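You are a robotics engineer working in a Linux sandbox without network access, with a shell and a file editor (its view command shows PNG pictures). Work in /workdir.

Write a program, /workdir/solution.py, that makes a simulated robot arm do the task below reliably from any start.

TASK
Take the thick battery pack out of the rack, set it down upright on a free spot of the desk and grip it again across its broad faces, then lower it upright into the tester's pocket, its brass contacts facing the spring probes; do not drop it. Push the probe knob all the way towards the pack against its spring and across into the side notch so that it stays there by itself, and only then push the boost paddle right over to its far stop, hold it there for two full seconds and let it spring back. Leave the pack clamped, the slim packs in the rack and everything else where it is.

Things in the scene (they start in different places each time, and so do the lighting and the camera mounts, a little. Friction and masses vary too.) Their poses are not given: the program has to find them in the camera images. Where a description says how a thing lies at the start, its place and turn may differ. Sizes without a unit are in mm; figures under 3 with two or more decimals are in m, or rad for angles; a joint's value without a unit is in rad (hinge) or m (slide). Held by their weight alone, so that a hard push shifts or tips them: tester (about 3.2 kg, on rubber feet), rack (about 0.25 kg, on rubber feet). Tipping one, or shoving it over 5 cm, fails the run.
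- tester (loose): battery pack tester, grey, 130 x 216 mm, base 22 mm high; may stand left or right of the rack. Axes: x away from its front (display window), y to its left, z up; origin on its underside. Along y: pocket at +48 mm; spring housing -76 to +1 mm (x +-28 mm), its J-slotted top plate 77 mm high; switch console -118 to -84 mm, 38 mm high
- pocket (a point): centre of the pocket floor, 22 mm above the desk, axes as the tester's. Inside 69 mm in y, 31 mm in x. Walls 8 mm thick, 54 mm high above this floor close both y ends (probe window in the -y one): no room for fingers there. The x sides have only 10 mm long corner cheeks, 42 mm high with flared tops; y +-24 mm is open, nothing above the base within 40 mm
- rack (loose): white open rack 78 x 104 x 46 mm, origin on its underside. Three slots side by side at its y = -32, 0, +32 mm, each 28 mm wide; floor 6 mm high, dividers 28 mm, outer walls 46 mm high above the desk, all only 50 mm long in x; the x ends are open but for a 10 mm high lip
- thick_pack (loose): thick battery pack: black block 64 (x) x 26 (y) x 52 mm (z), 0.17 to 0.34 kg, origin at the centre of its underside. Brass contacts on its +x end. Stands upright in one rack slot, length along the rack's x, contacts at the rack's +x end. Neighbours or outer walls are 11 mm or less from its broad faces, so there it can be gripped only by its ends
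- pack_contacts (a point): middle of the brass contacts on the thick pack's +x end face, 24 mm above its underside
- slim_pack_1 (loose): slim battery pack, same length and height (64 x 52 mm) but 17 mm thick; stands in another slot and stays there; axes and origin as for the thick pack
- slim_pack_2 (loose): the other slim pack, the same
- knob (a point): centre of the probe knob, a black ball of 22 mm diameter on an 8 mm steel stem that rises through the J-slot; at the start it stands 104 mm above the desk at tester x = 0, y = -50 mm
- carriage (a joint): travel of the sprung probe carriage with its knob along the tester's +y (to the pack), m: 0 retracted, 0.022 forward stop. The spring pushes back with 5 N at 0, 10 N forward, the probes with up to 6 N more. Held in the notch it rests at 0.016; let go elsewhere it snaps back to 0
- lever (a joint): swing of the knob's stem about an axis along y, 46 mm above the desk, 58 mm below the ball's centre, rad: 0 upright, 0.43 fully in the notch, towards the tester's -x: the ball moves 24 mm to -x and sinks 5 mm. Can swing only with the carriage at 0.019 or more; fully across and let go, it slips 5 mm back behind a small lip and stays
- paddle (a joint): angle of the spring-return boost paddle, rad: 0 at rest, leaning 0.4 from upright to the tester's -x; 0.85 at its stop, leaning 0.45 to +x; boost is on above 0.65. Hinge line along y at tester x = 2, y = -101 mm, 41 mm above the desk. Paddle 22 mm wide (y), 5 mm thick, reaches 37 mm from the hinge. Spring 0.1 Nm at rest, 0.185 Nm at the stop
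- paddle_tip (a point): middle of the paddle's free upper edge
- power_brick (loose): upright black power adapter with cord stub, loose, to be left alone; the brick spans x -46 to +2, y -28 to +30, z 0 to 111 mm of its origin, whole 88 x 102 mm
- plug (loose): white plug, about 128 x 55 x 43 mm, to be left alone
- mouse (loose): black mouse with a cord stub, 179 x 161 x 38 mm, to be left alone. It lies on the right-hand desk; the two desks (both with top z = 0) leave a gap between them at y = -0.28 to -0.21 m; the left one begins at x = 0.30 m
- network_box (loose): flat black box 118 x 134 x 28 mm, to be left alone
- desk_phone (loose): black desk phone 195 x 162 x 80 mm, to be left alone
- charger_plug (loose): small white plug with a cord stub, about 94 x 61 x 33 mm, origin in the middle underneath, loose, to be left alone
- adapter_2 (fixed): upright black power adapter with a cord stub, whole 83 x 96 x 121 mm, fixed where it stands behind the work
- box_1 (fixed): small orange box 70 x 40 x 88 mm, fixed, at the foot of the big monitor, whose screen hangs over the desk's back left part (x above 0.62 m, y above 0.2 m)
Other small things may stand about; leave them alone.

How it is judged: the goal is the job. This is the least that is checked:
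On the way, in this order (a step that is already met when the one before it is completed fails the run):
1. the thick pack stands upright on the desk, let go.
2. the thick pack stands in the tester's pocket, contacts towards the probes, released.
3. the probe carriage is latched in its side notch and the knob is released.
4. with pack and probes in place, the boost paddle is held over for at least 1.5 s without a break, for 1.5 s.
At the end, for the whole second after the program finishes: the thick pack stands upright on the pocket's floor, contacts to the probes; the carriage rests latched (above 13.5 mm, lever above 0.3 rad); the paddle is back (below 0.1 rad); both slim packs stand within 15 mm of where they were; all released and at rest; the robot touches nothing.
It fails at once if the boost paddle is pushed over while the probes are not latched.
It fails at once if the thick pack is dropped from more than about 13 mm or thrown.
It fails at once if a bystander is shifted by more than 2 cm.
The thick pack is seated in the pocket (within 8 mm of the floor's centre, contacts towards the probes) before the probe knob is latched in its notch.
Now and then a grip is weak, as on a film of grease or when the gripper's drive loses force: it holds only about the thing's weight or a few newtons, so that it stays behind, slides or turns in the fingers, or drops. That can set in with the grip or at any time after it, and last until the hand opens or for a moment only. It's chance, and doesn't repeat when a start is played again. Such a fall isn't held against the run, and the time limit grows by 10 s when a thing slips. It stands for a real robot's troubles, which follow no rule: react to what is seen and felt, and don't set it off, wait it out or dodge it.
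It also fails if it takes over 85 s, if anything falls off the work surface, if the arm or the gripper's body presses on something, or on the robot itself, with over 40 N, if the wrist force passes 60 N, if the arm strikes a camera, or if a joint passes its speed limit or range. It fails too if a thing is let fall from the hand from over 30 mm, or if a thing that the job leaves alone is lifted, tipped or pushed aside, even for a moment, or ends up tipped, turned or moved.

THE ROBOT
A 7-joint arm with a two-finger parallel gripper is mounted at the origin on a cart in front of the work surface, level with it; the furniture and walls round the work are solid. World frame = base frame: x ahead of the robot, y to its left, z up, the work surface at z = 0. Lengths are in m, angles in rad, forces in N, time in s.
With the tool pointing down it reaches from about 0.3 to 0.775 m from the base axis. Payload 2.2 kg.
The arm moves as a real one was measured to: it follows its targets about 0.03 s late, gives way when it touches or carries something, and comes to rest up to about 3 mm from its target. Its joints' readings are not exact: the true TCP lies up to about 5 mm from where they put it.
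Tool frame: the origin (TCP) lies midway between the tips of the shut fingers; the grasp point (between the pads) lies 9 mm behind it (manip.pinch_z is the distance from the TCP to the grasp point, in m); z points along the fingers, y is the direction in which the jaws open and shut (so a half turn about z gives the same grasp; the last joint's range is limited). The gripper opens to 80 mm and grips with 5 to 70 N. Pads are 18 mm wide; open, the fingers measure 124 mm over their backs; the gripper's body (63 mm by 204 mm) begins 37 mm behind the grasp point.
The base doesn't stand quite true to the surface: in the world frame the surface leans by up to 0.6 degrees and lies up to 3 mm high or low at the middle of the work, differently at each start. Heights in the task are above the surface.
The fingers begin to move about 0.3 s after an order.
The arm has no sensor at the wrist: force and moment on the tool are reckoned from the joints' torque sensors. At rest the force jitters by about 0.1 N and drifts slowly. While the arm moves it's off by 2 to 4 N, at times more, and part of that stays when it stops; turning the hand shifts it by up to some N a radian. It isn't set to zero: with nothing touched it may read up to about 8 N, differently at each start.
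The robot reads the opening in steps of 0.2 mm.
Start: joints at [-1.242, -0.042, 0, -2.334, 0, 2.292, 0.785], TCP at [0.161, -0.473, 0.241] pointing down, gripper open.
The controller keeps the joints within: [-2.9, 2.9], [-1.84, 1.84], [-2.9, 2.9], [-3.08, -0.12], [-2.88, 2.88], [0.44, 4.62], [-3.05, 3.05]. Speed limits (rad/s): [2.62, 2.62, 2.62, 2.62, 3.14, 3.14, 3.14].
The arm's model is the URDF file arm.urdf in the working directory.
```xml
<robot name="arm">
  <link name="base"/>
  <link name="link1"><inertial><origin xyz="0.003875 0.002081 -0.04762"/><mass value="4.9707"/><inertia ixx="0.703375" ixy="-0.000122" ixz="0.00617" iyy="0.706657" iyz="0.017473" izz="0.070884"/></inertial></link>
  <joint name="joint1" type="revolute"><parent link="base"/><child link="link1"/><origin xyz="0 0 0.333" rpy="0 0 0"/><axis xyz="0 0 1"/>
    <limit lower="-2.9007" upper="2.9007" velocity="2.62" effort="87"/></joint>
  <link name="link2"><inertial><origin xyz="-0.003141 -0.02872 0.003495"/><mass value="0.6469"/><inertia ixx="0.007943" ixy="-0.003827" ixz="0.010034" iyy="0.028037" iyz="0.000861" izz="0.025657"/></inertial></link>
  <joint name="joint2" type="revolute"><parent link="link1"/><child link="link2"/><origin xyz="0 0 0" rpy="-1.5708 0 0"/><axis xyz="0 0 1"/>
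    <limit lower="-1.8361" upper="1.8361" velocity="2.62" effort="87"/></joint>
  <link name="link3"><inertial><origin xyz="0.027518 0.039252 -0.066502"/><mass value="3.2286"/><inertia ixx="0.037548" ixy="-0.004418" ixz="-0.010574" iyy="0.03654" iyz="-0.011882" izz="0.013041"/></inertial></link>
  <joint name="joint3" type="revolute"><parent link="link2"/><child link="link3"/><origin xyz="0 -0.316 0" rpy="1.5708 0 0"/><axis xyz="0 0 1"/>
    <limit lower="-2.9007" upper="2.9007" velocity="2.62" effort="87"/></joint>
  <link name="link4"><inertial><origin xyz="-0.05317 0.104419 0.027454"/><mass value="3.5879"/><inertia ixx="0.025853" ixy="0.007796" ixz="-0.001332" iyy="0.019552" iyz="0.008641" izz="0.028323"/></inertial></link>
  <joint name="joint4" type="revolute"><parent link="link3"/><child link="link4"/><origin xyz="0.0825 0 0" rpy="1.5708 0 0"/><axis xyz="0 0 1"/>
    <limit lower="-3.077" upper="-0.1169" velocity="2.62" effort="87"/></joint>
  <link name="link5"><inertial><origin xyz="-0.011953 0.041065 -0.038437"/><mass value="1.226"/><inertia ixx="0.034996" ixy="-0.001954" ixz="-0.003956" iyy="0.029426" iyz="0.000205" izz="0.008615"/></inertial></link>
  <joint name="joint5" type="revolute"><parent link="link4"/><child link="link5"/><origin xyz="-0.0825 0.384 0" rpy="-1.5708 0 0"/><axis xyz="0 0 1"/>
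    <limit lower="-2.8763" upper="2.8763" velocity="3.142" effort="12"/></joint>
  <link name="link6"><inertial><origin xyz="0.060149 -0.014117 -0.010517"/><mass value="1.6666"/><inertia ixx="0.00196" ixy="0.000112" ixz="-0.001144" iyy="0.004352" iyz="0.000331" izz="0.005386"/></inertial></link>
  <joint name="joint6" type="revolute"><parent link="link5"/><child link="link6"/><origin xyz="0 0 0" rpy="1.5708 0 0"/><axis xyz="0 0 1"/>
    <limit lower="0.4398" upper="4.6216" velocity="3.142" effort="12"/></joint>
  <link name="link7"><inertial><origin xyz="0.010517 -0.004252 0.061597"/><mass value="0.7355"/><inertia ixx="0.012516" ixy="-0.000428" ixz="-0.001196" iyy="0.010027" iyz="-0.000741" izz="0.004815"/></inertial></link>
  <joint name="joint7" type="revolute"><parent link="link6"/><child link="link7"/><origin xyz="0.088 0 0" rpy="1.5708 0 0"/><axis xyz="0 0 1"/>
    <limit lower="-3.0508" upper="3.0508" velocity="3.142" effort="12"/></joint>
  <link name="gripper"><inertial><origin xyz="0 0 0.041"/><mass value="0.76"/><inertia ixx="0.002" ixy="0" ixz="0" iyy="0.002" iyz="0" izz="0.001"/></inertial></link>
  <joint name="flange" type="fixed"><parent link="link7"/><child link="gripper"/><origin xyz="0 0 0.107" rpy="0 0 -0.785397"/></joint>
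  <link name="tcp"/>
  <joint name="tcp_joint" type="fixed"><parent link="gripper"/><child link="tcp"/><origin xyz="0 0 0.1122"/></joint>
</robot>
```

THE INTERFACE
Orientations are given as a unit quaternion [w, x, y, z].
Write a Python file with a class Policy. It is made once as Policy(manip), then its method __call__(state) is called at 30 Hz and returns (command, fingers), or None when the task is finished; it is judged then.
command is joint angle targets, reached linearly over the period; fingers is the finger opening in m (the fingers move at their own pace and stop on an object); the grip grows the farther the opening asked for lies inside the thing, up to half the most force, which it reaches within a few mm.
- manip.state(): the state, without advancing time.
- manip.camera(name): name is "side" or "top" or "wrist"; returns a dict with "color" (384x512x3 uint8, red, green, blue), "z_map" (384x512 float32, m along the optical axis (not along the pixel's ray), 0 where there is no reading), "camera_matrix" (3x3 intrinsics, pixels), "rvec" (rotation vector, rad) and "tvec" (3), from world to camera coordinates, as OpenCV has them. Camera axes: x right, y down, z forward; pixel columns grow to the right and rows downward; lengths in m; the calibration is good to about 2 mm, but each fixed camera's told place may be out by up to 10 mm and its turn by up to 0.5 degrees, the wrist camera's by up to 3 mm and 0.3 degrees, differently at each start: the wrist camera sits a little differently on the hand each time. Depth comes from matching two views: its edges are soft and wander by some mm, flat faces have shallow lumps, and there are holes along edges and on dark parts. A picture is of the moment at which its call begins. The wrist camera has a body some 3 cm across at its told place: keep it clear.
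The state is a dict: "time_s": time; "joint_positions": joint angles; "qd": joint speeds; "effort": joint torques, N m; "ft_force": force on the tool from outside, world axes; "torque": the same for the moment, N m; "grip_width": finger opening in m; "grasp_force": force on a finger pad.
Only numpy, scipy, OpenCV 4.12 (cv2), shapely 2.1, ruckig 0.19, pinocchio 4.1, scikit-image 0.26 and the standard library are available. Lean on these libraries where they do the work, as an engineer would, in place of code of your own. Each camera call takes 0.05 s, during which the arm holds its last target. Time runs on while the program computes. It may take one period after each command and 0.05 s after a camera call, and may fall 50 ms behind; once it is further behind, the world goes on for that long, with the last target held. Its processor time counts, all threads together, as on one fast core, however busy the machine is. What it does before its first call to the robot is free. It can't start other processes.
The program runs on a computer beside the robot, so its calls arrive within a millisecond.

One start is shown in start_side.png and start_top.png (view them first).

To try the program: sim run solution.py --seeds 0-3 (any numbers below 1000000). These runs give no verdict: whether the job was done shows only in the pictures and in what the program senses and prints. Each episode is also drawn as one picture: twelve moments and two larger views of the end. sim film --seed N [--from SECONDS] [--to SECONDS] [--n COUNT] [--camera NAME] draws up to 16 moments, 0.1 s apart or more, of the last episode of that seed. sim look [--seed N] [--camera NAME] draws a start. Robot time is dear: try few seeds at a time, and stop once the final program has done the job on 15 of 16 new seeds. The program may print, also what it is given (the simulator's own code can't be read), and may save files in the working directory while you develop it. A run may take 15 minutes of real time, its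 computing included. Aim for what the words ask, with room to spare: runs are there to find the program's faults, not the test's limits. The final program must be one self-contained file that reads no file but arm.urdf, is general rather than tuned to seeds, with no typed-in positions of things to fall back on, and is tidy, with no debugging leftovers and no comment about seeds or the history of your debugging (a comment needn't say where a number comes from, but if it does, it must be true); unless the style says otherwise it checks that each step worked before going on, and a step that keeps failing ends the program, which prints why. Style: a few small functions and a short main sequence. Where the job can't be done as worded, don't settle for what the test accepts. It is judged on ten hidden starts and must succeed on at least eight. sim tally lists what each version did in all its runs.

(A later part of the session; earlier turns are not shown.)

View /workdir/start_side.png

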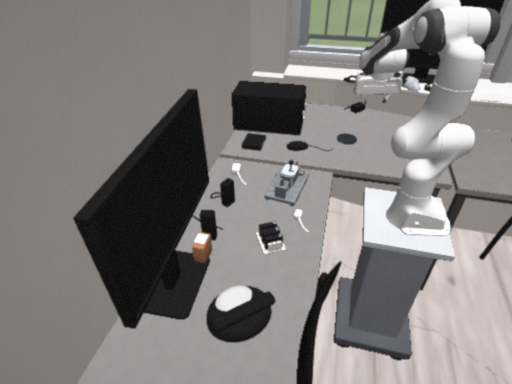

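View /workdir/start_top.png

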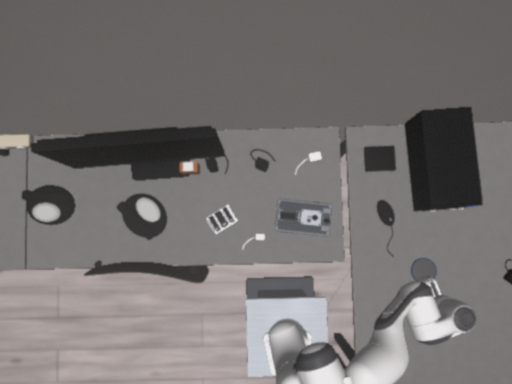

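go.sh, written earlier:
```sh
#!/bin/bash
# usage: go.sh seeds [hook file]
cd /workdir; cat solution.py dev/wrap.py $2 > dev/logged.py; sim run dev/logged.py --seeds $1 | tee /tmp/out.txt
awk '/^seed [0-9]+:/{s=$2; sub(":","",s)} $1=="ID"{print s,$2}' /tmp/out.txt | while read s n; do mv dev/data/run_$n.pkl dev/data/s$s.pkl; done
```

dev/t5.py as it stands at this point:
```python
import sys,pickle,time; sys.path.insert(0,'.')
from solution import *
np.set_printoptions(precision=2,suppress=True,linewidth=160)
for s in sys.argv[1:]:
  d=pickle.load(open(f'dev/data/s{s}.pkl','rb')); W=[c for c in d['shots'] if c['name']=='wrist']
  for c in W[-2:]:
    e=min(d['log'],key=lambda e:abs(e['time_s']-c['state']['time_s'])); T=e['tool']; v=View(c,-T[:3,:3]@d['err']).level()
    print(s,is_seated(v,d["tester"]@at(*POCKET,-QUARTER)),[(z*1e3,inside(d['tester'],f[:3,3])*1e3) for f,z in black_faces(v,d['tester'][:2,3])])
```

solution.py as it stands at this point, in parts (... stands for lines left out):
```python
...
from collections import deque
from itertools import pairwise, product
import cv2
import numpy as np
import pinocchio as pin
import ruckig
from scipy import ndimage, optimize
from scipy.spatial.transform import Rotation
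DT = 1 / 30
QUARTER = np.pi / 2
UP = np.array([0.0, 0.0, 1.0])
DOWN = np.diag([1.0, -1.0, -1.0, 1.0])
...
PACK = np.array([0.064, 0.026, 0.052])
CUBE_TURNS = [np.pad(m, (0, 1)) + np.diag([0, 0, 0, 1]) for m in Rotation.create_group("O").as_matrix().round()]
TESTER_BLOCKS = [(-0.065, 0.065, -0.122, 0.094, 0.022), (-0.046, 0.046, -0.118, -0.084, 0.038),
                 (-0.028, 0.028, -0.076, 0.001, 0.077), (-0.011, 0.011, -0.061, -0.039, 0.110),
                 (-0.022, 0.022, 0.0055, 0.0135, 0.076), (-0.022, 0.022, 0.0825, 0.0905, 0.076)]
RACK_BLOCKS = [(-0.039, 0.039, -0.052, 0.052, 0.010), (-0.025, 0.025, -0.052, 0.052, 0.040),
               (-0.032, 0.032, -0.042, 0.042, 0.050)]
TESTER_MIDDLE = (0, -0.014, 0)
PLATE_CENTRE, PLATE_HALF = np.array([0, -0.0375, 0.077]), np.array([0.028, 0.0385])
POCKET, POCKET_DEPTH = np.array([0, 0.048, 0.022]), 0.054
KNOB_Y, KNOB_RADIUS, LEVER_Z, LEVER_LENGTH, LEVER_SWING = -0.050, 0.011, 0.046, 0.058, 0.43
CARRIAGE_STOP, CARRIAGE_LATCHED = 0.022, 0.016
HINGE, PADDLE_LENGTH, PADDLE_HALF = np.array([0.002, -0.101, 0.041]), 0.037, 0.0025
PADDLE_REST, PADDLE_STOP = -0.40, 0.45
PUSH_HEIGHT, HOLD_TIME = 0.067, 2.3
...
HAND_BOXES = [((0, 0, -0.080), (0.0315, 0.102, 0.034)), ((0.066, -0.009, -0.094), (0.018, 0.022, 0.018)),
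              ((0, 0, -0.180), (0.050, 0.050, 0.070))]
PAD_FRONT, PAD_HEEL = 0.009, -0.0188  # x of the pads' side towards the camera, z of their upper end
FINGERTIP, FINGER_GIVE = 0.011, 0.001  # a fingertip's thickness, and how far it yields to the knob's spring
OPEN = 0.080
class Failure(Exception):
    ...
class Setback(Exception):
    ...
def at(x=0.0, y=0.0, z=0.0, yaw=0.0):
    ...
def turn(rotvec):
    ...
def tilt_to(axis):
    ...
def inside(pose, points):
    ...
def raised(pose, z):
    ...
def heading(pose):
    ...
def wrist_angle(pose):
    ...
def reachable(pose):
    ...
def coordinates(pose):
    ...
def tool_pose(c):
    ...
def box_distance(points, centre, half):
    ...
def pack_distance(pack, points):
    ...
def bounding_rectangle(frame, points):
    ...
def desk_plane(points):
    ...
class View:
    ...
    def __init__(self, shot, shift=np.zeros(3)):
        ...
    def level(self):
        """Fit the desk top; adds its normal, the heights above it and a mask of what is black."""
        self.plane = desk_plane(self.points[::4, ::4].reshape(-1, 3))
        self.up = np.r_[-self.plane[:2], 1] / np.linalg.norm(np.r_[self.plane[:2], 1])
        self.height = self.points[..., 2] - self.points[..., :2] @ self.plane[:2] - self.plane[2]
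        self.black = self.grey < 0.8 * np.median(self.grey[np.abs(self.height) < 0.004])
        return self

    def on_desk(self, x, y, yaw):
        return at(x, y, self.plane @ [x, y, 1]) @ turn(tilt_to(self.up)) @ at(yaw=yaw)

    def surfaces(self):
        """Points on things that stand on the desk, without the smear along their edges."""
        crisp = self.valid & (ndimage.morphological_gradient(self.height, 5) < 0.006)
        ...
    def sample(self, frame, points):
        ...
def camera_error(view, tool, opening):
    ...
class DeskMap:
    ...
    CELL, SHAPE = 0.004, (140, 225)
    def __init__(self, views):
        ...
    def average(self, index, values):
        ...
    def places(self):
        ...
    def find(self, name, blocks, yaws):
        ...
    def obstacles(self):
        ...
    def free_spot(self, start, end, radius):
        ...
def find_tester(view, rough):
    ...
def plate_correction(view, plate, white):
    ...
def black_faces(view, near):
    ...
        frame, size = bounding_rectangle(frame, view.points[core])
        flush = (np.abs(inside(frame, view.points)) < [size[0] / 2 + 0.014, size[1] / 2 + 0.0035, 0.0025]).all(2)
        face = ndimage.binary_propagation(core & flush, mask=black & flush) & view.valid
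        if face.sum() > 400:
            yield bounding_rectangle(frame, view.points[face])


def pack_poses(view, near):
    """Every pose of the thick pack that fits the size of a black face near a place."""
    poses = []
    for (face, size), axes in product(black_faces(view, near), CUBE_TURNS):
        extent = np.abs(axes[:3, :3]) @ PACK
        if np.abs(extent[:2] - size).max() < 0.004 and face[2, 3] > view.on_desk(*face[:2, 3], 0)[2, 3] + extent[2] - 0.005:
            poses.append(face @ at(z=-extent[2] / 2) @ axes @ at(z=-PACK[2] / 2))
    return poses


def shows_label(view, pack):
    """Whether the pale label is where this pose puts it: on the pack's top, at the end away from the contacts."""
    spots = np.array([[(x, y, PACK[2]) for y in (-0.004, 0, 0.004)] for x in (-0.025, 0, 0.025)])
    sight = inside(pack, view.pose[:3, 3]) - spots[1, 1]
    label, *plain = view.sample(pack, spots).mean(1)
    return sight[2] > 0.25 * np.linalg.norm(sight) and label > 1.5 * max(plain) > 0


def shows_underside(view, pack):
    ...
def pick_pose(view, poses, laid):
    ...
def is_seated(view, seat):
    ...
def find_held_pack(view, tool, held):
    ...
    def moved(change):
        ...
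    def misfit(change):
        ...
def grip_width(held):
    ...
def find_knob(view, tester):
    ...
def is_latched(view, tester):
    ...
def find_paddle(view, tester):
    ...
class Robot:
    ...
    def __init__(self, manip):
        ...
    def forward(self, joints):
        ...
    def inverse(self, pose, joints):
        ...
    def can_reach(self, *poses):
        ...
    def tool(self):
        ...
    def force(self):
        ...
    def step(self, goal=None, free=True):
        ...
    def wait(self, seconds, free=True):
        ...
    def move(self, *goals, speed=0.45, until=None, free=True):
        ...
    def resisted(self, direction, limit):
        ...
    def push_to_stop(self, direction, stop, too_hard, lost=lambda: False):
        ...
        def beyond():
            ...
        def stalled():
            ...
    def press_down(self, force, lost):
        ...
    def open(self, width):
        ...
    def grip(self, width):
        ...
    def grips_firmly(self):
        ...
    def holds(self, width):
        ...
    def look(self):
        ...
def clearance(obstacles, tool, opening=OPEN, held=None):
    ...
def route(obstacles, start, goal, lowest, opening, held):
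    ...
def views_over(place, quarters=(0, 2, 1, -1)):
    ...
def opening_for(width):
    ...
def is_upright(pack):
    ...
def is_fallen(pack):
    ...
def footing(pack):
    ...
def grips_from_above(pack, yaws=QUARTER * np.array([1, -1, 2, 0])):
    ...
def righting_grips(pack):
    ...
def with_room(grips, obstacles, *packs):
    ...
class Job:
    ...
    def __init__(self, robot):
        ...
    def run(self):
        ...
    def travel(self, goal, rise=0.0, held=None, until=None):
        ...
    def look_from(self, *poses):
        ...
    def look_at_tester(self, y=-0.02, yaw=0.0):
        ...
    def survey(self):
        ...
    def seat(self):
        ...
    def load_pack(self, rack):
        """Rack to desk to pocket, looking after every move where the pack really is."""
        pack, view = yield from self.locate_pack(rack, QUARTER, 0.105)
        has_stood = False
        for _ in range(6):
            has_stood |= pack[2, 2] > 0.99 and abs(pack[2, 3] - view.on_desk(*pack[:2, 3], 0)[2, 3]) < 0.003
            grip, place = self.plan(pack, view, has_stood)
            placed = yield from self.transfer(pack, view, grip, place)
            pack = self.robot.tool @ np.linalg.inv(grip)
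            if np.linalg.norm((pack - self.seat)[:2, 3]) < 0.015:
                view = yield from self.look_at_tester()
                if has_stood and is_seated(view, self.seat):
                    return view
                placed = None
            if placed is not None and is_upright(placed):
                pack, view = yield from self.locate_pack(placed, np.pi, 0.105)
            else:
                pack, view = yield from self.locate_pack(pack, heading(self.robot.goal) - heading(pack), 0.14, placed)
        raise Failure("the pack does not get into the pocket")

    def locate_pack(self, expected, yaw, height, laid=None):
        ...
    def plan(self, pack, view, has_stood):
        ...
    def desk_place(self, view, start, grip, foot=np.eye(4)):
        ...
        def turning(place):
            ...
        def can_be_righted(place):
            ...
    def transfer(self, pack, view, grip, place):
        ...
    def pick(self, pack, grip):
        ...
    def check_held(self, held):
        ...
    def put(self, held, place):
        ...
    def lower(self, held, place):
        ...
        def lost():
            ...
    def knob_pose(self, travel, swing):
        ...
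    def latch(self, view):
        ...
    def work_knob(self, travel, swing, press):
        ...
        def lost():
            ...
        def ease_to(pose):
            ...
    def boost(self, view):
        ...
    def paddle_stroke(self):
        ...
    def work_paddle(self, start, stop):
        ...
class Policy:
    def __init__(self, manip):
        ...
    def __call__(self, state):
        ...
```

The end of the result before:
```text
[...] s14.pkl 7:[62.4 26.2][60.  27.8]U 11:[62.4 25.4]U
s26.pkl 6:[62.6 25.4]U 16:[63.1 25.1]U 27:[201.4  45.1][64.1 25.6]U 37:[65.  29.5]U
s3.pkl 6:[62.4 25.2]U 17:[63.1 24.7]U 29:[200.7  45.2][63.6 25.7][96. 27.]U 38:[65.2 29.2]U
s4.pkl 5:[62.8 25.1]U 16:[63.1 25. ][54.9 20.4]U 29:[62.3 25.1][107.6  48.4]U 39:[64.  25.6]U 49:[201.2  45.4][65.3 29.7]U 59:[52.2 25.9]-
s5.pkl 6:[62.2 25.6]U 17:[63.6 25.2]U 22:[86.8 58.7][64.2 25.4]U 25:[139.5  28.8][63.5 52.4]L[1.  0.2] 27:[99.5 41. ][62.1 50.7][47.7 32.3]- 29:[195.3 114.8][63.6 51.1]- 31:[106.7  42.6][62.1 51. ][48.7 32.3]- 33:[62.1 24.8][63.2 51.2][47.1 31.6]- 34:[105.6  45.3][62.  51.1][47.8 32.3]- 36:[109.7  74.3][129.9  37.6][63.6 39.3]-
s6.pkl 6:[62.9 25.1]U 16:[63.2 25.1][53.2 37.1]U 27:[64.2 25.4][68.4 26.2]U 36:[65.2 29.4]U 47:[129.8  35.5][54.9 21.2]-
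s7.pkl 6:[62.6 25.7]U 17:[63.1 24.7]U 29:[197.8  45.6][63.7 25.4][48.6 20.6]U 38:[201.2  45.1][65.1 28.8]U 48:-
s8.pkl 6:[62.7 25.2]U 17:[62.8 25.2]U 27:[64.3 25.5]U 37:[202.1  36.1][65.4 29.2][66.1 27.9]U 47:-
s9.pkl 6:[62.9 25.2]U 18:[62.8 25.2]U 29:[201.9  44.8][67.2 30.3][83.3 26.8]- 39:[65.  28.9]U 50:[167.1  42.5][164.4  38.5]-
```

```bash
cd /workdir; cat > dev/t10.py <<'E'
import sys,pickle,time,glob; sys.path.insert(0,'.')
from solution import *
np.set_printoptions(precision=1,suppress=True,linewidth=200)
d=pickle.load(open('dev/data/s14.pkl','rb')); c=[c for c in d['shots'] if c['name']=='wrist'][2]
e=min(d['log'],key=lambda e:abs(e['time_s']-c['state']['time_s'])); T=e['tool']; v=View(c,-T[:3,:3]@d['err']).level()
im=c['color'][...,::-1].copy()
for f,z in black_faces(v,T[:2,3]):
    print(f[:3,3]*1e3,z*1e3); q=inside(np.linalg.inv(f)@v.pose,np.array([[a*z[0]/2,b*z[1]/2,0] for a,b in ((1,1),(1,-1),(-1,-1),(-1,1))]))@v.intrinsics.T
    cv2.polylines(im,[(q[:,:2]/q[:,2:]).astype(np.int32)],True,(0,255,0))
cv2.imwrite('/tmp/a.png',cv2.resize(im,None,fx=2,fy=2))
E
python dev/t10.py
```

View /tmp/a.png

```text
[ 454.  -112.9   59.5] [62.5 16. ]
[ 443.4 -142.6   59.5] [62.8 16.6]
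[ 433.  -173.1   59.4] [62.4 26.2]
[ 390.6 -160.7  123.8] [21.   9.6]
[ 474.1 -188.1  123.6] [20.7 10.7]
[ 481.5 -310.5   31.9] [60.  27.8]
```

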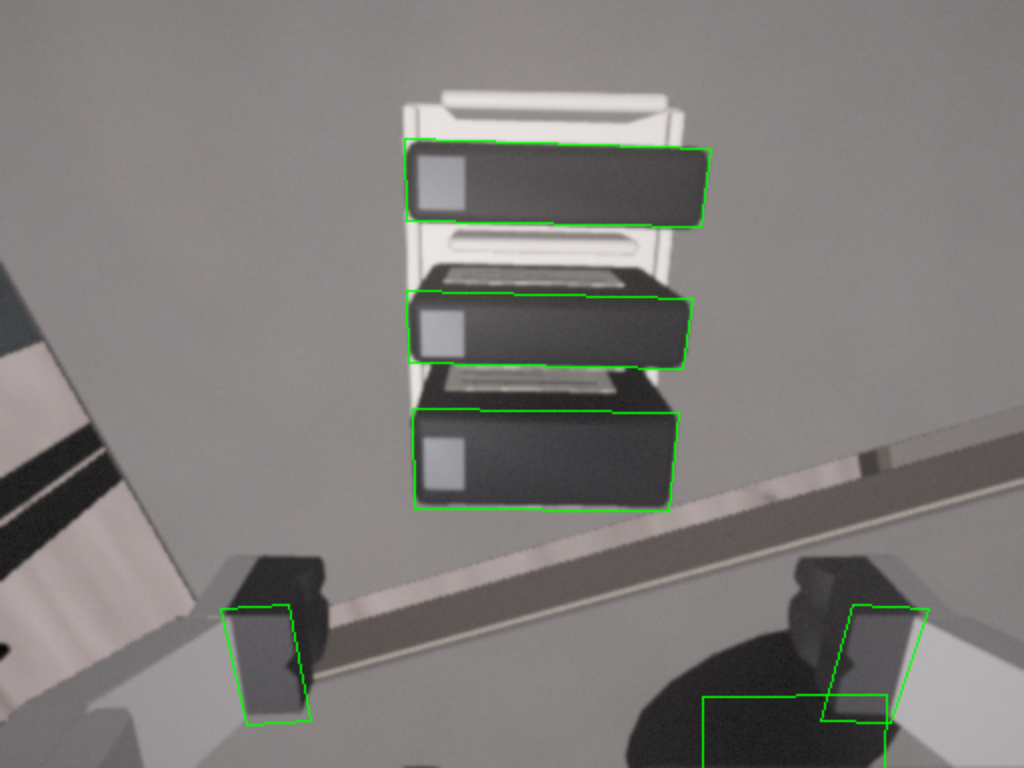

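```bash
cd /workdir; python - <<'E'
s=open('solution.py').read()
def rep(a,b,n=1):
    global s
    assert s.count(a)==n,(s.count(a),a)
    s=s.replace(a,b)
i=s.index("def pack_poses"); j=s.index("def shows_label")
s=s[:i]+'''def pack_poses(view, near):
    """Every pose of the thick pack that fits the size and height of a black face, the nearest to a place first."""
    poses = []
    for (face, size), axes in product(black_faces(view, near), CUBE_TURNS):
        extent = np.abs(axes[:3, :3]) @ PACK
        if np.abs(extent[:2] - size).max() < 0.0045 and view.height_of(face) > extent[2] - 0.005:
            poses.append(face @ at(z=-extent[2] / 2) @ axes @ at(z=-PACK[2] / 2))
    return sorted(poses, key=lambda pose: np.linalg.norm(pose[:2, 3] - near))


'''+s[j:]
rep('''    def on_desk(self''','''    def height_of(self, pose):
        return pose[2, 3] - self.plane @ [*pose[:2, 3], 1]

    def on_desk(self''')
rep('abs(pack[2, 3] - view.on_desk(*pack[:2, 3], 0)[2, 3]) < 0.003','abs(view.height_of(pack)) < 0.003')
open('solution.py','w').write(s)
E
cat > dev/diff.py <<'E'
import sys,pickle; import numpy as np, cv2
ims=[]
for s in sys.argv[1:]:
    d=pickle.load(open(f'dev/data/s{s}.pkl','rb')); T=[c['color'] for c in d['shots'] if c['name']=='top']
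    a,b=[cv2.cvtColor(t,cv2.COLOR_RGB2GRAY)[115:275,140:360] for t in (T[0],T[-1])]
    im=cv2.resize(np.dstack([b,b,a]),None,fx=2.2,fy=2.2,interpolation=cv2.INTER_CUBIC); cv2.putText(im,s,(5,25),0,.9,(0,255,255),2); ims.append(im)
while len(ims)%4: ims.append(ims[0]*0)
cv2.imwrite('/tmp/a.png',np.vstack([np.hstack(ims[i:i+4]) for i in range(0,len(ims),4)]))
E
dev/go.sh 16,17,19,21,22,27,28,35; python dev/diff.py 16 17 19 21 22 27 28 35
```

View /tmp/a.png

```text
seed 16: ran (47.65 s, 0.95 s of it while the program computed)
  peaks (forces smoothed over 0.04 s; joint_speed as a share of its limit): {'wrist_N': 33.13, 'joint_speed': 0.78}
  printed:
     tester 3.6 moved [ 5.4 15.6  3.2] -1.7 deg knob 0.0 -0.00
     plan 5.5 stood False [543.3  -9.8  10.5] up 1.00 grip yaw 1.57 lean 0.00 z 26 to [388.1 237.2   4.5]
     lowered 13.3 True [-0.1  0.6 -1.5] dF [2.2 1.2 4.3]
     plan 16.1 stood True [388.4 237.6   3.1] up 1.00 grip yaw 3.14 lean 0.30 z 36 to [553.5 277.   25. ]
     lowered 23.6 True [-0.8  0.7  0.6] dF [ 2.8  2.  11.2]
     tester 26.5 moved [-0.1  0.3  0.1] -0.1 deg knob -0.1 0.00
     stop True 0.9 mm 19.3 N
     tester 35.6 moved [ 0.1 -0.   0. ] -0.0 deg knob 15.3 0.43
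     stop True 1.7 mm 7.4 N
     tester 46.2 moved [ 0.1 -0.2 -0.1] 0.1 deg knob 15.2 0.43
    Done: the pack is clamped and the paddle was held and is back.
    ID 100487 cam [-2.6 -0.4 -2. ]
seed 17: ran (46.72 s, 0.97 s of it while the program computed)
  peaks (forces smoothed over 0.04 s; joint_speed as a share of its limit): {'wrist_N': 30.02, 'joint_speed': 0.72}
  printed:
     tester 3.2 moved [14.2 -2.   1.4] -1.0 deg knob 0.1 -0.00
     plan 5.3 stood False [570.  243.9   9.7] up 1.00 grip yaw 1.57 lean 0.30 z 36 to [435.8 179.    3.1]
     lowered 12.6 True [ 0.5  0.6 -0.9] dF [2.9 1.1 9.2]
     plan 15.3 stood True [435.4 178.3   2.4] up 1.00 grip yaw 3.14 lean 0.00 z 26 to [544.3  30.6  23.8]
     held moved 18.8 [0.2 0.  4.8] 0.000
     lowered 23.3 True [-0.1  0.7 -0.4] dF [1.8 2.1 6.8]
     tester 26.2 moved [ 0.4  0.2 -0.1] -0.0 deg knob -0.2 0.00
     stop True 0.9 mm 21.3 N
     tester 35.3 moved [-0.  -0.1  0. ] -0.1 deg knob 15.2 0.43
     stop True -0.8 mm 7.3 N
     tester 45.3 moved [0.1 0.2 0.2] -0.0 deg knob 15.3 0.43
    Done: the pack is clamped and the paddle was held and is back.
     WEAK at [18.5]
    ID 123082 cam [ 0.6 -0.4 -2.3]
seed 19: ran (47.96 s, 0.92 s of it while the program computed)
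  peaks (forces smoothed over 0.04 s; joint_speed as a share of its limit): {'wrist_N': 35.68, 'joint_speed': 0.7}
  printed:
     tester 3.5 moved [ -7.3 -12.1   1.3] 2.4 deg knob -0.1 -0.00
     plan 5.6 stood False [584.6 -94.4   6.3] up 1.00 grip yaw 1.57 lean 0.00 z 26 to [439.6 -15.1   1. ]
     lowered 13.7 True [-0.4  0.3 -1.7] dF [ 5.3  2.  11.1]
     plan 16.5 stood True [440.2 -14.6  -0.6] up 1.00 grip yaw 3.14 lean 0.00 z 26 to [509.5 258.7  23.7]
     lowered 24.6 True [-0.4  0.7 -0.3] dF [1.  1.3 5.6]
     tester 27.6 moved [ 1.  -0.3 -0. ] 0.2 deg knob -0.1 0.00
     stop True 0.9 mm 17.4 N
     tester 36.5 moved [ 0.1 -0.  -0. ] -0.1 deg knob 15.3 0.43
     stop True -1.3 mm 9.0 N
     tester 46.6 moved [-0.8  0.2  0. ] -0.0 deg knob 15.4 0.43
    Done: the pack is clamped and the paddle was held and is back.
    ID 118674 cam [-2.1 -1.3 -0.4]
seed 21: ran (45.6 s, 0.9 s of it while the program computed)
  peaks (forces smoothed over 0.04 s; joint_speed as a share of its limit): {'wrist_N': 32.21, 'joint_speed': 0.72}
  printed:
     tester 3.1 moved [-10.  -12.1   4.1] 3.9 deg knob 0.0 -0.00
     plan 5.0 stood False [569.8 167.4   8.6] up 1.00 grip yaw 1.57 lean 0.00 z 26 to [421.4 205.8   4.2]
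     lowered 12.3 True [-0.1 -0.  -1.2] dF [0.8 1.6 0.8]
     plan 15.0 stood True [421.4 206.2   3.3] up 1.00 grip yaw 3.14 lean 0.00 z 26 to [502.1  24.2  25.8]
     lowered 22.2 True [-0.2  0.8 -0.4] dF [1.8 1.7 5.3]
     tester 25.1 moved [ 0.2 -0.2 -0. ] 0.0 deg knob -0.3 0.00
     stop True 0.8 mm 19.0 N
     tester 34.2 moved [ 0.1 -0.1  0. ] -0.1 deg knob 15.1 0.43
     stop True -1.1 mm 8.2 N
     tester 44.2 moved [-0.2  0.2  0.2] 0.1 deg knob 15.3 0.43
    Done: the pack is clamped and the paddle was held and is back.
    ID 088030 cam [-0.1  0.1 -1.3]
seed 22: ran (48.11 s, 1.21 s of it while the program computed)
  peaks (forces smoothed over 0.04 s; joint_speed as a share of its limit): {'wrist_N': 32.4, 'joint_speed': 0.7}
  printed:
     tester 3.7 moved [ 0.7  9.  -0.5] 2.6 deg knob -0.0 0.00
     plan 6.0 stood False [ 649.3 -113.1    6.2] up 1.00 grip yaw 1.57 lean 0.00 z 26 to [506.7  59.1   2.1]
     lowered 13.1 True [ 0.4  0.1 -2.5] dF [3.1 2.2 8.1]
     plan 15.9 stood True [505.7  58.8  -0.1] up 1.00 grip yaw 3.14 lean 0.00 z 26 to [516.7 346.7  21.6]
     lowered 24.6 True [-0.3  0.6 -0.3] dF [1.5 0.9 5.9]
     tester 27.5 moved [ 0.6 -0.   0. ] 0.0 deg knob -0.2 0.00
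     stop True 0.9 mm 19.2 N
     tester 36.7 moved [ 0. -0. -0.] -0.1 deg knob 15.1 0.43
     stop True -1.3 mm 9.0 N
     tester 46.7 moved [-0.7  0.   0.1] 0.0 deg knob 15.3 0.43
    Done: the pack is clamped and the paddle was held and is back.
    ID 094961 cam [-2.3  0.5  0.5]
seed 27: ran (53.93 s, 1.43 s of it while the program computed)
  peaks (forces smoothed over 0.04 s; joint_speed as a share of its limit): {'wrist_N': 34.08, 'joint_speed': 0.69}
  printed:
     tester 3.9 moved [-9.8  5.   5.3] 5.4 deg knob -0.1 -0.00
     plan 6.2 stood False [565.9  -7.    8.9] up 1.00 grip yaw 1.57 lean 0.00 z 26 to [514.8 156.7   4.3]
     lowered 13.1 True [-0.1  0.2 -1.6] dF [2.1 1.5 4.6]
     plan 15.9 stood True [514.  157.6   3.4] up 1.00 grip yaw 3.14 lean 0.00 z 26 to [515.  440.4  27.7]
     held moved 19.0 [-0.9  0.  14.1] 0.000
     lowered 19.9 True [-0.5 -0.6 -9.3] dF [0.7 1.6 0.9]
    Trying again: the grip on the pack is weak.
     plan 21.9 stood True [513.3 157.3   3.6] up 1.00 grip yaw 3.14 lean 0.00 z 26 to [515.  440.4  27.7]
     lowered 30.4 True [-0.4  0.3 -0.4] dF [1.8 2.5 4.4]
     tester 33.4 moved [ 0.3 -0.3 -0.2] -0.2 deg knob -0.1 0.00
     stop True 1.0 mm 20.6 N
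     tester 42.5 moved [ 0. -0.  0.] 0.0 deg knob 15.2 0.43
     stop True -0.8 mm 7.4 N
     tester 52.5 moved [-0.3  0.3  0.1] 0.1 deg knob 15.3 0.43
    Done: the pack is clamped and the paddle was held and is back.
     WEAK at [18.7]
    ID 067126 cam [-1.   1.8  0.4]
seed 28: ran (46.87 s, 1.07 s of it while the program computed)
  peaks (forces smoothed over 0.04 s; joint_speed as a share of its limit): {'wrist_N': 31.71, 'joint_speed': 0.7}
  printed:
     tester 3.4 moved [-0.1 -4.2  4.8] 1.5 deg knob 0.1 -0.00
     plan 5.5 stood False [526.  262.3  10.1] up 1.00 grip yaw 1.57 lean 0.00 z 26 to [380.8 225.9   4.1]
     lowered 12.3 True [ 0.2  0.5 -1.4] dF [2.  1.6 3.4]
     plan 15.1 stood True [380.  225.8   3. ] up 1.00 grip yaw 3.14 lean 0.00 z 26 to [671.6  83.4  27.3]
     lowered 23.4 True [-0.3  0.5 -0.5] dF [2.3 1.6 5.4]
     tester 26.2 moved [ 1.  -0.7 -0. ] -0.0 deg knob -0.0 0.00
     stop True 1.0 mm 19.5 N
     tester 35.5 moved [ 0. -0. -0.] -0.0 deg knob 15.2 0.43
     stop True -1.3 mm 10.2 N
     tester 45.5 moved [-1.   0.7  0.3] 0.0 deg knob 15.3 0.42
    Done: the pack is clamped and the paddle was held and is back.
    ID 103103 cam [-0.2 -1.2  0.7]
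seed 35: ran (47.6 s, 1.17 s of it while the program computed)
  peaks (forces smoothed over 0.04 s; joint_speed as a share of its limit): {'wrist_N': 28.5, 'joint_speed': 0.71}
  printed:
     tester 3.5 moved [2.4 2.4 2. ] -1.6 deg knob 0.0 -0.00
     plan 5.5 stood False [599.2 -66.9   7.3] up 1.00 grip yaw 1.57 lean 0.00 z 26 to [475.  21.   3.]
     lowered 12.7 True [ 0.5  0.3 -2.1] dF [1.3 1.5 5. ]
     plan 15.4 stood True [474.6  20.5   1.1] up 1.00 grip yaw 3.14 lean 0.30 z 26 to [576.4 202.5  24.4]
     lowered 23.4 True [-0.   0.6  0.4] dF [2.6 2.5 4.9]
     tester 26.9 moved [0.9 0.8 0.2] -0.1 deg knob -0.1 0.00
     stop True 0.8 mm 19.9 N
     tester 36.3 moved [-0.  0. -0.] -0.0 deg knob 15.2 0.43
     stop True -1.5 mm 8.2 N
     tester 46.2 moved [-0.8 -0.7 -0. ] 0.0 deg knob 15.4 0.43
    Done: the pack is clamped and the paddle was held and is back.
    ID 096080 cam [-3.2  0.8  1.6]
seed 16 drawn, picture: /workdir/pics/film_91_16.png
seed 17 drawn, picture: /workdir/pics/film_91_17.png
seed 19 drawn, picture: /workdir/pics/film_91_19.png
seed 21 drawn, picture: /workdir/pics/film_91_21.png
seed 22 drawn, picture: /workdir/pics/film_91_22.png
seed 27 drawn, picture: /workdir/pics/film_91_27.png
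seed 28 drawn, picture: /workdir/pics/film_91_28.png
seed 35 drawn, picture: /workdir/pics/film_91_35.png
8 run
```

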